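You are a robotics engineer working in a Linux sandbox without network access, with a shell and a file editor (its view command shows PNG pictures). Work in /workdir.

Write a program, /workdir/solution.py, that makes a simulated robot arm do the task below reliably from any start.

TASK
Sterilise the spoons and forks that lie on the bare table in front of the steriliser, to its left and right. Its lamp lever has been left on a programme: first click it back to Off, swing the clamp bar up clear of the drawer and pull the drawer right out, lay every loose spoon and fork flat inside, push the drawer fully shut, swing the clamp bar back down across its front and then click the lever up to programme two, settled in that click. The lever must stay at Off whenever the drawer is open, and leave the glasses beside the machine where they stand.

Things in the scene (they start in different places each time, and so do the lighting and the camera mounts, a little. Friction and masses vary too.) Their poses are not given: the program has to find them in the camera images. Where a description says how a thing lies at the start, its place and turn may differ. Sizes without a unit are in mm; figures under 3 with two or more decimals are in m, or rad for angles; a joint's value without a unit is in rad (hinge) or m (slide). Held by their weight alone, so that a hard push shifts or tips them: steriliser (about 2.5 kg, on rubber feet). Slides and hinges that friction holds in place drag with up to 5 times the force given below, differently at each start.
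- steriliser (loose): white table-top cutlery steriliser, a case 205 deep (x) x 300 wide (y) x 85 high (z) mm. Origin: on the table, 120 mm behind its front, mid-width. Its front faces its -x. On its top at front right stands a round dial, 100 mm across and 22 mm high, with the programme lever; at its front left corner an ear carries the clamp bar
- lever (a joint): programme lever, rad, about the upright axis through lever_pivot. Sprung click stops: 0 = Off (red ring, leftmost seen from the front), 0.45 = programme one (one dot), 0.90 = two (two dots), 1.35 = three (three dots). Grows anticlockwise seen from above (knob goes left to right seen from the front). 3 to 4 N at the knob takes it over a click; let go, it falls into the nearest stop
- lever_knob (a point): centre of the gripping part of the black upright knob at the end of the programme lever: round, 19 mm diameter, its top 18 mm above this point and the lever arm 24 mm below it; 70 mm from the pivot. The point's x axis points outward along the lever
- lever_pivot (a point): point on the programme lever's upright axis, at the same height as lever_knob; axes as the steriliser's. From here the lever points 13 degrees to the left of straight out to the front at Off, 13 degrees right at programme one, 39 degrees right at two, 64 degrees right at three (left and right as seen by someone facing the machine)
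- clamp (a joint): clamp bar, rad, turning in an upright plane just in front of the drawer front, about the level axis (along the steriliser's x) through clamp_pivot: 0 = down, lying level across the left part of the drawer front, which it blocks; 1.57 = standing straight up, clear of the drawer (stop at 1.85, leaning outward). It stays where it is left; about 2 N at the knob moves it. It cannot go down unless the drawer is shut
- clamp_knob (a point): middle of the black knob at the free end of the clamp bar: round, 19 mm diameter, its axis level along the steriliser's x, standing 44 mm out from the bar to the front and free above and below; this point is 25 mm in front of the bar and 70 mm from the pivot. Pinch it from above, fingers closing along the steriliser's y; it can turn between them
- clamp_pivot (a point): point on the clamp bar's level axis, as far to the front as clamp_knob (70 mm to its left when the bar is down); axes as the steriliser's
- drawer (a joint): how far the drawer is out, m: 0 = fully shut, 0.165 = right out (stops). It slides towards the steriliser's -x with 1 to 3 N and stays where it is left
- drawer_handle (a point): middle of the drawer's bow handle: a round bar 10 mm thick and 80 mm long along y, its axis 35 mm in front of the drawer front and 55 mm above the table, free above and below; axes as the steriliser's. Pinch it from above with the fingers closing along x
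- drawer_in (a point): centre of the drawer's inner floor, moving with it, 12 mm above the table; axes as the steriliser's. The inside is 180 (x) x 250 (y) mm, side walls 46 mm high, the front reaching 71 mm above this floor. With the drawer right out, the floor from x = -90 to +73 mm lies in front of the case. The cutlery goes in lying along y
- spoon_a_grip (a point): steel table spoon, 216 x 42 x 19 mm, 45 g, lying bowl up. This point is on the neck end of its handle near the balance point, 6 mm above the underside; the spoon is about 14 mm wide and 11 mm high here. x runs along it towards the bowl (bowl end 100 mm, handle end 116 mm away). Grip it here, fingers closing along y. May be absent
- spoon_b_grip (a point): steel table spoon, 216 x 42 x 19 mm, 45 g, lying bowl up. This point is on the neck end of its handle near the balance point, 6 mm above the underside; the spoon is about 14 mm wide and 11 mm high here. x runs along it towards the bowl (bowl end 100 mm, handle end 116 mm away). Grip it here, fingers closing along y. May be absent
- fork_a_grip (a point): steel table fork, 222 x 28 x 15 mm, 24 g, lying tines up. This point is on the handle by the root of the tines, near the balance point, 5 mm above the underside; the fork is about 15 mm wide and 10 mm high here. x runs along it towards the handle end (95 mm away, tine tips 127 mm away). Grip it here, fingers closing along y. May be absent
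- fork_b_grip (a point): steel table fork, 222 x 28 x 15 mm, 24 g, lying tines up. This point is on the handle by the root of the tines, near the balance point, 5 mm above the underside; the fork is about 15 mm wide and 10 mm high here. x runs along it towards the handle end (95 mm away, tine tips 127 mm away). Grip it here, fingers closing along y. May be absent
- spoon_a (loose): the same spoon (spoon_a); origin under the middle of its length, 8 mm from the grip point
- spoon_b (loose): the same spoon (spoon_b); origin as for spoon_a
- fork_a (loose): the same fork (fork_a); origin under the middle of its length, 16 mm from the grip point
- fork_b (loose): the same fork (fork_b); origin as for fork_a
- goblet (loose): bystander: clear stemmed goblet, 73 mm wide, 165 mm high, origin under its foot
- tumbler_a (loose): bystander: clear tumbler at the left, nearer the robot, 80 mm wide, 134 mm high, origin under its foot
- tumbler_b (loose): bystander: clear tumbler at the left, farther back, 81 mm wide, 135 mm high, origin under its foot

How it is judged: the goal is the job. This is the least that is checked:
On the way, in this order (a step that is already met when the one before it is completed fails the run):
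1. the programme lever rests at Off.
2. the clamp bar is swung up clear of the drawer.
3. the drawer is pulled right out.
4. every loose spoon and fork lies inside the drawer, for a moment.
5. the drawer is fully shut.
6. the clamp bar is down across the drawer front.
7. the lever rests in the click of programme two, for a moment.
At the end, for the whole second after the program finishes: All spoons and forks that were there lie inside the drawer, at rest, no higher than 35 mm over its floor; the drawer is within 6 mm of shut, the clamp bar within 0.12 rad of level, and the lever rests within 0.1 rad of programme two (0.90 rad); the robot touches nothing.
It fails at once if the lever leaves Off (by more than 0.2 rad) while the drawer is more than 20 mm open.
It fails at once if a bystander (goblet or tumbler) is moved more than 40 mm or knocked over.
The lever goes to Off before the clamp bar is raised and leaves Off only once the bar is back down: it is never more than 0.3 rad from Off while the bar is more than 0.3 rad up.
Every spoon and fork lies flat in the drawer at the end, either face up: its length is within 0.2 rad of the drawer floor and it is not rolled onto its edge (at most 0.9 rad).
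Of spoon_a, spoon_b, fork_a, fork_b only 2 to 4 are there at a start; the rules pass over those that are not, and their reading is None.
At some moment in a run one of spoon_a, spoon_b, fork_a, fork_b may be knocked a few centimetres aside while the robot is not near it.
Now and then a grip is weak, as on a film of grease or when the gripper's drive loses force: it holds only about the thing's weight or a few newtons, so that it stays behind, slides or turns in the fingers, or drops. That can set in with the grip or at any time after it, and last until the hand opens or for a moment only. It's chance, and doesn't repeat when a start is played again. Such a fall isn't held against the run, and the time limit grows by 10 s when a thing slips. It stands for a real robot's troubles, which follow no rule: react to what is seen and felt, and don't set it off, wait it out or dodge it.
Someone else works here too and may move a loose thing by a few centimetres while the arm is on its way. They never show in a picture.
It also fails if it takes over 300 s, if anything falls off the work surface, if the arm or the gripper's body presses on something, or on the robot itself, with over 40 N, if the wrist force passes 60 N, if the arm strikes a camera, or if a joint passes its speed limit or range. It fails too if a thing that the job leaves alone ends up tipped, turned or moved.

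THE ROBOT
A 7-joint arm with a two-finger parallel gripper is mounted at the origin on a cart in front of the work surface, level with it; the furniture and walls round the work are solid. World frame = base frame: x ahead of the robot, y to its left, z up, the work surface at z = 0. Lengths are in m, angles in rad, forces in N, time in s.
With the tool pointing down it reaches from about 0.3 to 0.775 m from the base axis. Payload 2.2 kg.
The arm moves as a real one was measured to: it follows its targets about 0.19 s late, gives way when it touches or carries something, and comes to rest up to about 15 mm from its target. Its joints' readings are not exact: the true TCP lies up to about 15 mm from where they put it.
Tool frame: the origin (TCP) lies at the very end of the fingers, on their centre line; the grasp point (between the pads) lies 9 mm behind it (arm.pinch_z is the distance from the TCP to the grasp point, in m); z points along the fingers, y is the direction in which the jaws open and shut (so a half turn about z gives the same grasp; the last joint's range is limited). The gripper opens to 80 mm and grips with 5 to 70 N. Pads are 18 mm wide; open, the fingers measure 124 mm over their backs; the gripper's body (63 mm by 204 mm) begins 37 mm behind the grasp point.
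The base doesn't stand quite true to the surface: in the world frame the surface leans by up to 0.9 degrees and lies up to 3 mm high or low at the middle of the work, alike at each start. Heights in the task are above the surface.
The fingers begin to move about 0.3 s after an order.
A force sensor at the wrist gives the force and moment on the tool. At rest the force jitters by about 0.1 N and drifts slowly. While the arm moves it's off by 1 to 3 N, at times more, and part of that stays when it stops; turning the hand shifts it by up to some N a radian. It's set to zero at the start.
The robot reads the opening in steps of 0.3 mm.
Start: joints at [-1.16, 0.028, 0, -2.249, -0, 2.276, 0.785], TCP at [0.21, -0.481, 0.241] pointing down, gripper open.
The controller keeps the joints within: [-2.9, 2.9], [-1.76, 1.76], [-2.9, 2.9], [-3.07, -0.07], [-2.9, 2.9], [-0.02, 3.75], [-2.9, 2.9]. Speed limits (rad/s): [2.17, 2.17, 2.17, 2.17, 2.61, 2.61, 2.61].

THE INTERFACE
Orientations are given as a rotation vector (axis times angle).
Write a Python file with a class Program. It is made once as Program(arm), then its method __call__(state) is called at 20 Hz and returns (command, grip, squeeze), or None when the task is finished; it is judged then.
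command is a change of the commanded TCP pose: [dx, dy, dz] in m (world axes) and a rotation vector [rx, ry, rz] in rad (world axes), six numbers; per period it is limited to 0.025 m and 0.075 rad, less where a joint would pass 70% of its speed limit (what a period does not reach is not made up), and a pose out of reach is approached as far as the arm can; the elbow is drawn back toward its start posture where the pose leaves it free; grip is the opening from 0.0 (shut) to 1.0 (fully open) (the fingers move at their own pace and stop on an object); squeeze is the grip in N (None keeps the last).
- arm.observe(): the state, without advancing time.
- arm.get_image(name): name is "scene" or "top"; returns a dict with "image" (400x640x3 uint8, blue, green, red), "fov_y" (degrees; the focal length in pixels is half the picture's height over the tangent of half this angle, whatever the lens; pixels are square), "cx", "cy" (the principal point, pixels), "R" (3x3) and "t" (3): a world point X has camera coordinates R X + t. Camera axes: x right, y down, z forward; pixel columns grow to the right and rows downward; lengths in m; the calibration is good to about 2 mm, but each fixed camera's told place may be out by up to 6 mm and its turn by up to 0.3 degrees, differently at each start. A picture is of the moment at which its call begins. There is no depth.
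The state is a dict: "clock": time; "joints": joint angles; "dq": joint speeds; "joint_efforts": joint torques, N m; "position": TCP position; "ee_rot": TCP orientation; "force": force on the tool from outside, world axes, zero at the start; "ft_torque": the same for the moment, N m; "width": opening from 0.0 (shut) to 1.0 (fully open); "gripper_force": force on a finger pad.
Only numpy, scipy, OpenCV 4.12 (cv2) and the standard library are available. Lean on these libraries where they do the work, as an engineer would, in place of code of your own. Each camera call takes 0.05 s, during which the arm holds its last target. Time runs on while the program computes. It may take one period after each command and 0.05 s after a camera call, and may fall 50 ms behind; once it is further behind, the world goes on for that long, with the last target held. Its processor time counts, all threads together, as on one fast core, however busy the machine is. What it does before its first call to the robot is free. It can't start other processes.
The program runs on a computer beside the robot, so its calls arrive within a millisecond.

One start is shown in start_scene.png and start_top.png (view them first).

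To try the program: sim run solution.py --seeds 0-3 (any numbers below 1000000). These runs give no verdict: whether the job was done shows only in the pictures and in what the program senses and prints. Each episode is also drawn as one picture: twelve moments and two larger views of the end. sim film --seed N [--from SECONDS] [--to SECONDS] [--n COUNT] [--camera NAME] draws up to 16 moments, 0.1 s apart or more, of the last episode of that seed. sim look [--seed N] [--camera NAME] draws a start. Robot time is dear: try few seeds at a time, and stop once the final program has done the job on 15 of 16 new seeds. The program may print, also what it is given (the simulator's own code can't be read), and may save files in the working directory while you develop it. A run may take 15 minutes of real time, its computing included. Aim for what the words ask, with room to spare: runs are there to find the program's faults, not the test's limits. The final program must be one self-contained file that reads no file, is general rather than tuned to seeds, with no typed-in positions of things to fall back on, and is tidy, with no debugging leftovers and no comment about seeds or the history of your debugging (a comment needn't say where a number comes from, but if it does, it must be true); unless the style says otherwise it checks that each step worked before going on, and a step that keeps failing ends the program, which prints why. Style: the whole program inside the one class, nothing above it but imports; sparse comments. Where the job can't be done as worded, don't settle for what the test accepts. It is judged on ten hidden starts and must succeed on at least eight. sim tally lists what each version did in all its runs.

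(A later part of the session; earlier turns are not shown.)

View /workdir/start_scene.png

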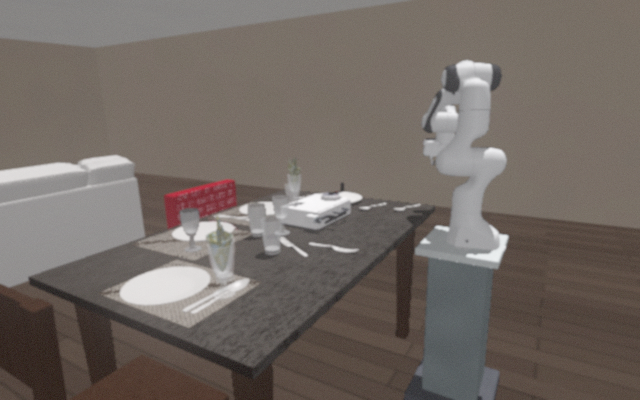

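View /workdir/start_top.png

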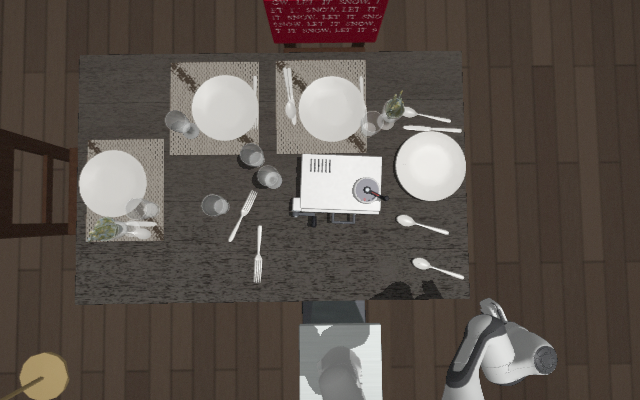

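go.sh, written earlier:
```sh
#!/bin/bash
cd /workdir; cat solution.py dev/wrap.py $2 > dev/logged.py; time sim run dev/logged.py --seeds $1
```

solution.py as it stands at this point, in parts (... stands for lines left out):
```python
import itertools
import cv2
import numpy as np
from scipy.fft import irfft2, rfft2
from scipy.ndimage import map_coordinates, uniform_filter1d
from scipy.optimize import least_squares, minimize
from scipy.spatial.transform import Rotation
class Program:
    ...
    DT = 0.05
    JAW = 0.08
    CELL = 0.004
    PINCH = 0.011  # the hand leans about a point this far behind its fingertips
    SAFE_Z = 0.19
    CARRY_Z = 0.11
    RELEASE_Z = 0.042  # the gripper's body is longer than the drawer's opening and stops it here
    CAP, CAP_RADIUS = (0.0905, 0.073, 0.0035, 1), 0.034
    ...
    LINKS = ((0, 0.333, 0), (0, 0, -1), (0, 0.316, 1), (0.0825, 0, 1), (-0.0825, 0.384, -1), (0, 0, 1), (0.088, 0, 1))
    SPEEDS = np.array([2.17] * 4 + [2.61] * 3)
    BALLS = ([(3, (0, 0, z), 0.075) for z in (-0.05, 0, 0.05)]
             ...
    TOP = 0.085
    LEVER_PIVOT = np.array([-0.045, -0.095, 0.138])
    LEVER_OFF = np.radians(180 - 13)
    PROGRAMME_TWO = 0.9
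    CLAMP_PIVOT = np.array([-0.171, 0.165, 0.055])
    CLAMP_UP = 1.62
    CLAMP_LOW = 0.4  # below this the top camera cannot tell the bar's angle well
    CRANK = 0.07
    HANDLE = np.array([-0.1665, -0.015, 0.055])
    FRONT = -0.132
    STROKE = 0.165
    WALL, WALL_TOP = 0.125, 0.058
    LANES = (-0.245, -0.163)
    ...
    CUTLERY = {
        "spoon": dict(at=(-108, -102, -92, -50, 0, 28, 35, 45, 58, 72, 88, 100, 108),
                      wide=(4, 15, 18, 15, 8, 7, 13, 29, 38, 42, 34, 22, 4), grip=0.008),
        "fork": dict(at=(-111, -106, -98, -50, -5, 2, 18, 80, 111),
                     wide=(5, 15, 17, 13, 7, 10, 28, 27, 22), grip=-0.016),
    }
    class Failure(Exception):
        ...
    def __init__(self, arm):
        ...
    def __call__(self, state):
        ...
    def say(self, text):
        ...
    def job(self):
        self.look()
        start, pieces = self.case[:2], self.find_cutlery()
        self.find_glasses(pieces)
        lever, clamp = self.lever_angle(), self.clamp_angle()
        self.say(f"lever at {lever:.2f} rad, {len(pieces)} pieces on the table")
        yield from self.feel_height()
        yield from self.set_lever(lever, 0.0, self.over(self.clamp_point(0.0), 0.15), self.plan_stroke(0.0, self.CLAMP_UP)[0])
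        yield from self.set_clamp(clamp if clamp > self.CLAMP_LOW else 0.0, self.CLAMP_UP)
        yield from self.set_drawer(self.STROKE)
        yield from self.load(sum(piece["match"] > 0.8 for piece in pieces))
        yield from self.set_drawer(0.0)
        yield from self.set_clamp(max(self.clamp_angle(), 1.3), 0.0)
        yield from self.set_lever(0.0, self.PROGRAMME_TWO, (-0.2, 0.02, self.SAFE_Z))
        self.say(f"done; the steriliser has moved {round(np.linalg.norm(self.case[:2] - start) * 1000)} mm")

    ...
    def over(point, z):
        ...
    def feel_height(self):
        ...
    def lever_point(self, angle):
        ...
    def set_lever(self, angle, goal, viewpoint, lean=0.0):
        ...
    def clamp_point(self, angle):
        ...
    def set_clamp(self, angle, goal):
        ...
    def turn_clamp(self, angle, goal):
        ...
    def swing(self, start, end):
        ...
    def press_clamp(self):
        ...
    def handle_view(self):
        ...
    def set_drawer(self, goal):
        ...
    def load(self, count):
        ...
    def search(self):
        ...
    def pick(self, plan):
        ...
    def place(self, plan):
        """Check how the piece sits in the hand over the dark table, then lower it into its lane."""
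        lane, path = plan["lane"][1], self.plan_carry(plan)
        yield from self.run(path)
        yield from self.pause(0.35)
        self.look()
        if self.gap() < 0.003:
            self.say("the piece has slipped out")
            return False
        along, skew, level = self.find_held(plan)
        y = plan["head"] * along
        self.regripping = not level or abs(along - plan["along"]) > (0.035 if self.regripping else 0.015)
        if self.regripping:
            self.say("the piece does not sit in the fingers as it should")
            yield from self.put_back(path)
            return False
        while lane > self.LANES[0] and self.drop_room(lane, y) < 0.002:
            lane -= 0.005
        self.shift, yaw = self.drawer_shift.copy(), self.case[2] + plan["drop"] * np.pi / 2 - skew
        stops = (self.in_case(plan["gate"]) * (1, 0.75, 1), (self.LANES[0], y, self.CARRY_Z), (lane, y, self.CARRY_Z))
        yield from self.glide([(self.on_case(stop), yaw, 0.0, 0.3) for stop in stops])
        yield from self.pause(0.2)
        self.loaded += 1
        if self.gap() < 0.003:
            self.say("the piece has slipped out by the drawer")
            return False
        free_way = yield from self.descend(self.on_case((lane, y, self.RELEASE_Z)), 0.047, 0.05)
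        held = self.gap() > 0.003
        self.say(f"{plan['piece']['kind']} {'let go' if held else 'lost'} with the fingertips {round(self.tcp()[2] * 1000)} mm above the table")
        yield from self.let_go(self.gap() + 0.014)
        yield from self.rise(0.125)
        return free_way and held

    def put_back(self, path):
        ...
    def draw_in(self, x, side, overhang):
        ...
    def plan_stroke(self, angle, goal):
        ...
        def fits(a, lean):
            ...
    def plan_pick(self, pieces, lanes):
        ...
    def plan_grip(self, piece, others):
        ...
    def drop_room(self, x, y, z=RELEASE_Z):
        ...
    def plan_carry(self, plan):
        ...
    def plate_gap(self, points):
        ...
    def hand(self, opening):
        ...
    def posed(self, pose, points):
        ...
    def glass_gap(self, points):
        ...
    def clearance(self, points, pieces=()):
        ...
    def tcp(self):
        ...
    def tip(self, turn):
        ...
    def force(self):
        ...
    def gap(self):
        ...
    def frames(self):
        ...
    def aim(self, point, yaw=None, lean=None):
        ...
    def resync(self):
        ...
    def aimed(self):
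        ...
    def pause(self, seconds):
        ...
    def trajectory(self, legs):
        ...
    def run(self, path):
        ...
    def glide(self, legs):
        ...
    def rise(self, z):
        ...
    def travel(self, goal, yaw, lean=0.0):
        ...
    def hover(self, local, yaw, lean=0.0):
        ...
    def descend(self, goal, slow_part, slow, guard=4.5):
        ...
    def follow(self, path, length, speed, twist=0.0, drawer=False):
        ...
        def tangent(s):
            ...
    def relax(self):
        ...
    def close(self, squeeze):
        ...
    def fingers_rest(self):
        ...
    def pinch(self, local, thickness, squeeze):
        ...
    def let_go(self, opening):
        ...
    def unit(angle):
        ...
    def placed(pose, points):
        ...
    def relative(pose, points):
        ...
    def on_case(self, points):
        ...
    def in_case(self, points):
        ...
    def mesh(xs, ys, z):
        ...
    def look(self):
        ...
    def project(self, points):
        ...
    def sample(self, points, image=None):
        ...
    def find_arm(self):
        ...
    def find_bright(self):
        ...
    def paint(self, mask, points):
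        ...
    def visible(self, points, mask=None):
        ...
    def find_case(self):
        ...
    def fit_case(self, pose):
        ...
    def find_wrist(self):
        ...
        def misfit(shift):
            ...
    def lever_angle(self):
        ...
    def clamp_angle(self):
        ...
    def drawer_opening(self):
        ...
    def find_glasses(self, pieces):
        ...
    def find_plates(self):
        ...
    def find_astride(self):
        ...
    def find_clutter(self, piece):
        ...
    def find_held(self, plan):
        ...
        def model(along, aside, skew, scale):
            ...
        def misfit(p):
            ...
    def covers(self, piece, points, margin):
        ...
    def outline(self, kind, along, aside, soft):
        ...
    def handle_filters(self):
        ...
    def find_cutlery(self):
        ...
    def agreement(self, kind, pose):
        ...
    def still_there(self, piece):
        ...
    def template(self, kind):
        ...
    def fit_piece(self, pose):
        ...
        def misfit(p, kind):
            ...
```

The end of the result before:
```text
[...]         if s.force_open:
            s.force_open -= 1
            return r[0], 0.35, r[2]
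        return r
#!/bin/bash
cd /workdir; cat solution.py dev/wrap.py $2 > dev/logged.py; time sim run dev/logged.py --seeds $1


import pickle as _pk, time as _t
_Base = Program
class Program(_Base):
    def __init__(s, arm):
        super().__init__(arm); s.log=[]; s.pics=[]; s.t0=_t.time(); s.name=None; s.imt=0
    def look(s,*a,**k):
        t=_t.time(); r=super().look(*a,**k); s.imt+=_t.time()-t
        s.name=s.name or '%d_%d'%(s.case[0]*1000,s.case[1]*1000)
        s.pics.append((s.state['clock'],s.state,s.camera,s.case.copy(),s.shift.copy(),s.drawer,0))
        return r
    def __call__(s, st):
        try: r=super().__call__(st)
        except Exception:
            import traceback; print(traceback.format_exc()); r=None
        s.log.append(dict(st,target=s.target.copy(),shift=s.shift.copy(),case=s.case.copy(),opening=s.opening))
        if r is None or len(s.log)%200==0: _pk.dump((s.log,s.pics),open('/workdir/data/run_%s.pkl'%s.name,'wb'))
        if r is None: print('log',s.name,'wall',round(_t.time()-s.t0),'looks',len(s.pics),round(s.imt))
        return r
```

```bash
cd /workdir && cp solution.py dev/v6.py && python3 - <<'E'
s=open('solution.py').read()
old='''        free_way = yield from self.descend(self.on_case((lane, y, self.RELEASE_Z)), 0.047, 0.05)
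        held = self.gap() > 0.003
        self.say(f"{plan['piece']['kind']} {'let go' if held else 'lost'} with the fingertips {round(self.tcp()[2] * 1000)} mm above the table")
        yield from self.let_go(self.gap() + 0.014)
        yield from self.rise(0.125)
        return free_way and held
'''
new='''        free_way = yield from self.lower(lane, y)
        held, height = self.gap() > 0.003, round(self.tcp()[2] * 1000)
        self.say(f"{plan['piece']['kind']} {'let go' if held else 'lost'} with the fingertips {height} mm above the table")
        yield from self.let_go(self.gap() + 0.014)
        yield from self.rise(0.125)
        return free_way and held

    def lower(self, x, y):
        """Down into the drawer. An end that lands on a side wall shows as a moment, and is slid off it."""
        before = np.array(self.state["ft_torque"])
        free_way = yield from self.descend(self.on_case((x, y, self.RELEASE_Z)), 0.047, 0.05)
        for _ in range(2):
            moment = (self.state["ft_torque"] - before)[:2] @ self.unit(self.case[2])
            y -= 0.014 * np.sign(moment)
            if abs(moment) < 0.06 or not free_way or self.gap() < 0.003 or self.drop_room(x, y) < 0:
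                break
            self.say("one end of the piece rests on the drawer's wall")
            yield from self.glide([(self.on_case((x, y, self.RELEASE_Z)), self.yaw, 0.0, 0.04)])
            yield from self.pause(0.4)
        return free_way
'''
assert old in s
s=s.replace(old,new)
old='''        yield from self.set_lever(lever, 0.0, self.over(self.clamp_point(0.0), 0.15), self.plan_stroke(0.0, self.CLAMP_UP)[0])
'''
new='''        first_lean, _ = self.plan_stroke(0.0, self.CLAMP_UP)
        yield from self.set_lever(lever, 0.0, self.over(self.clamp_point(0.0), 0.15), first_lean)
'''
assert old in s
s=s.replace(old,new)
open('solution.py','w').write(s)
E
awk 'length>135{print FILENAME": "FNR": "length}' solution.py; sed -n '768,795p;1012,1040p' solution.py; dev/go.sh 5 dev/inj2.py
```

```text
solution.py: 457: 137
solution.py: 608: 137
solution.py: 913: 139
        bare = np.where(self.covered > 0, self.wood, self.grey)
        ground = cv2.morphologyEx(cv2.blur(bare, (3, 3)), cv2.MORPH_OPEN, np.ones((14, 14), np.uint8))
        self.bright = np.clip((bare / (ground + 5) - 1.3) / 1.2, 0, 1) * (1 - self.covered)

    def paint(self, mask, points):
        pixels = np.column_stack(self.project(points)[:2]).round().astype(np.int32)
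        cv2.fillConvexPoly(mask, cv2.convexHull(pixels), 1.0)

    def visible(self, points, mask=None):
        return self.sample(points, self.hidden if mask is None else mask) < 0.2

    def find_case(self):
        """Fit the back and side edges of the white top, which the arm seldom hides."""
        if self.case is not None and self.fit_case(self.case):
            return
        res = 0.004
        grid = self.mesh(np.arange(0.25, 1.1, res), np.arange(-0.5, 0.55, res), self.TOP)
        view = self.sample(grid)
        patch = self.mesh(np.arange(-50, 51) * res, np.arange(-50, 51) * res, 0.0)
        found = []
        for yaw in np.arange(-0.5, 0.51, 0.04):
            x, y, _ = np.moveaxis(self.relative((0, 0, yaw), patch), -1, 0)
            depth = np.maximum(x - 0.085, abs(y) - 0.15)
            inner, outer = ((x > -0.08) & (abs(depth - d) < 0.008) for d in (-0.008, 0.008))
            template = (inner / inner.sum() - outer / outer.sum()).astype(np.float32)
            _, score, _, (j, i) = cv2.minMaxLoc(cv2.matchTemplate(view, template, cv2.TM_CCORR))
            found.append((score, *grid[i + 50, j + 50, :2], yaw))
        if not self.fit_case(np.array(max(found)[1:])) and self.case is None:
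            near, model = self.templates[kind]
            seen = self.sample(self.placed(p, near), bright)
            return -np.mean(seen * model) / (seen.std() + 0.01)

        starts = [pose + (*(d * self.unit(pose[2])), flip) for d in np.arange(-0.024, 0.025, 0.008) for flip in (0, np.pi)]
        fits = []
        for kind in self.CUTLERY:
            start = min(starts, key=lambda p: misfit(p, kind))
            simplex = start + np.r_[np.zeros((1, 3)), np.diag([0.003, 0.003, 0.03])]
            fit = minimize(misfit, start, (kind,), "Nelder-Mead", options=dict(xatol=2e-3, fatol=1e-3, initial_simplex=simplex))
            match, share = self.agreement(kind, fit.x)
            angle = (fit.x[2] + np.pi) % (2 * np.pi) - np.pi
            near, model = self.templates[kind]
            fill = self.sample(self.placed(fit.x, near[model > 1]), self.bright).mean()
            fits.append(dict(kind=kind, centre=fit.x[:2], angle=angle, match=match * (share > 0.6), fill=fill))
        return max(fits, key=lambda piece: piece["match"])
seed 5: ran (71.4 s, 1.05 s of it while the program computed)
  peaks (forces smoothed over 0.04 s; joint_speed as a share of its limit): {'wrist_N': 9.05, 'joint_speed': 0.64}
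  printed:
    [  0.0 s] lever at 0.43 rad, 2 pieces on the table
    [ 13.3 s] lever at -0.01 rad
    [ 29.2 s] clamp bar at 1.62 rad
    [ 36.4 s] drawer 164 mm out
    [ 49.7 s] fork let go with the fingertips 44 mm above the table
    [ 62.5 s] INJECT misplace
    [ 66.6 s] fork let go with the fingertips 44 mm above the table
    [ 70.0 s] giving up: test over
    log 664_102 wall 176 looks 14 17
seed 5 drawn, picture: /workdir/pics/film_35_5.png
1 run

real	3m10.183s
user	0m0.024s
sys	0m0.019s
```

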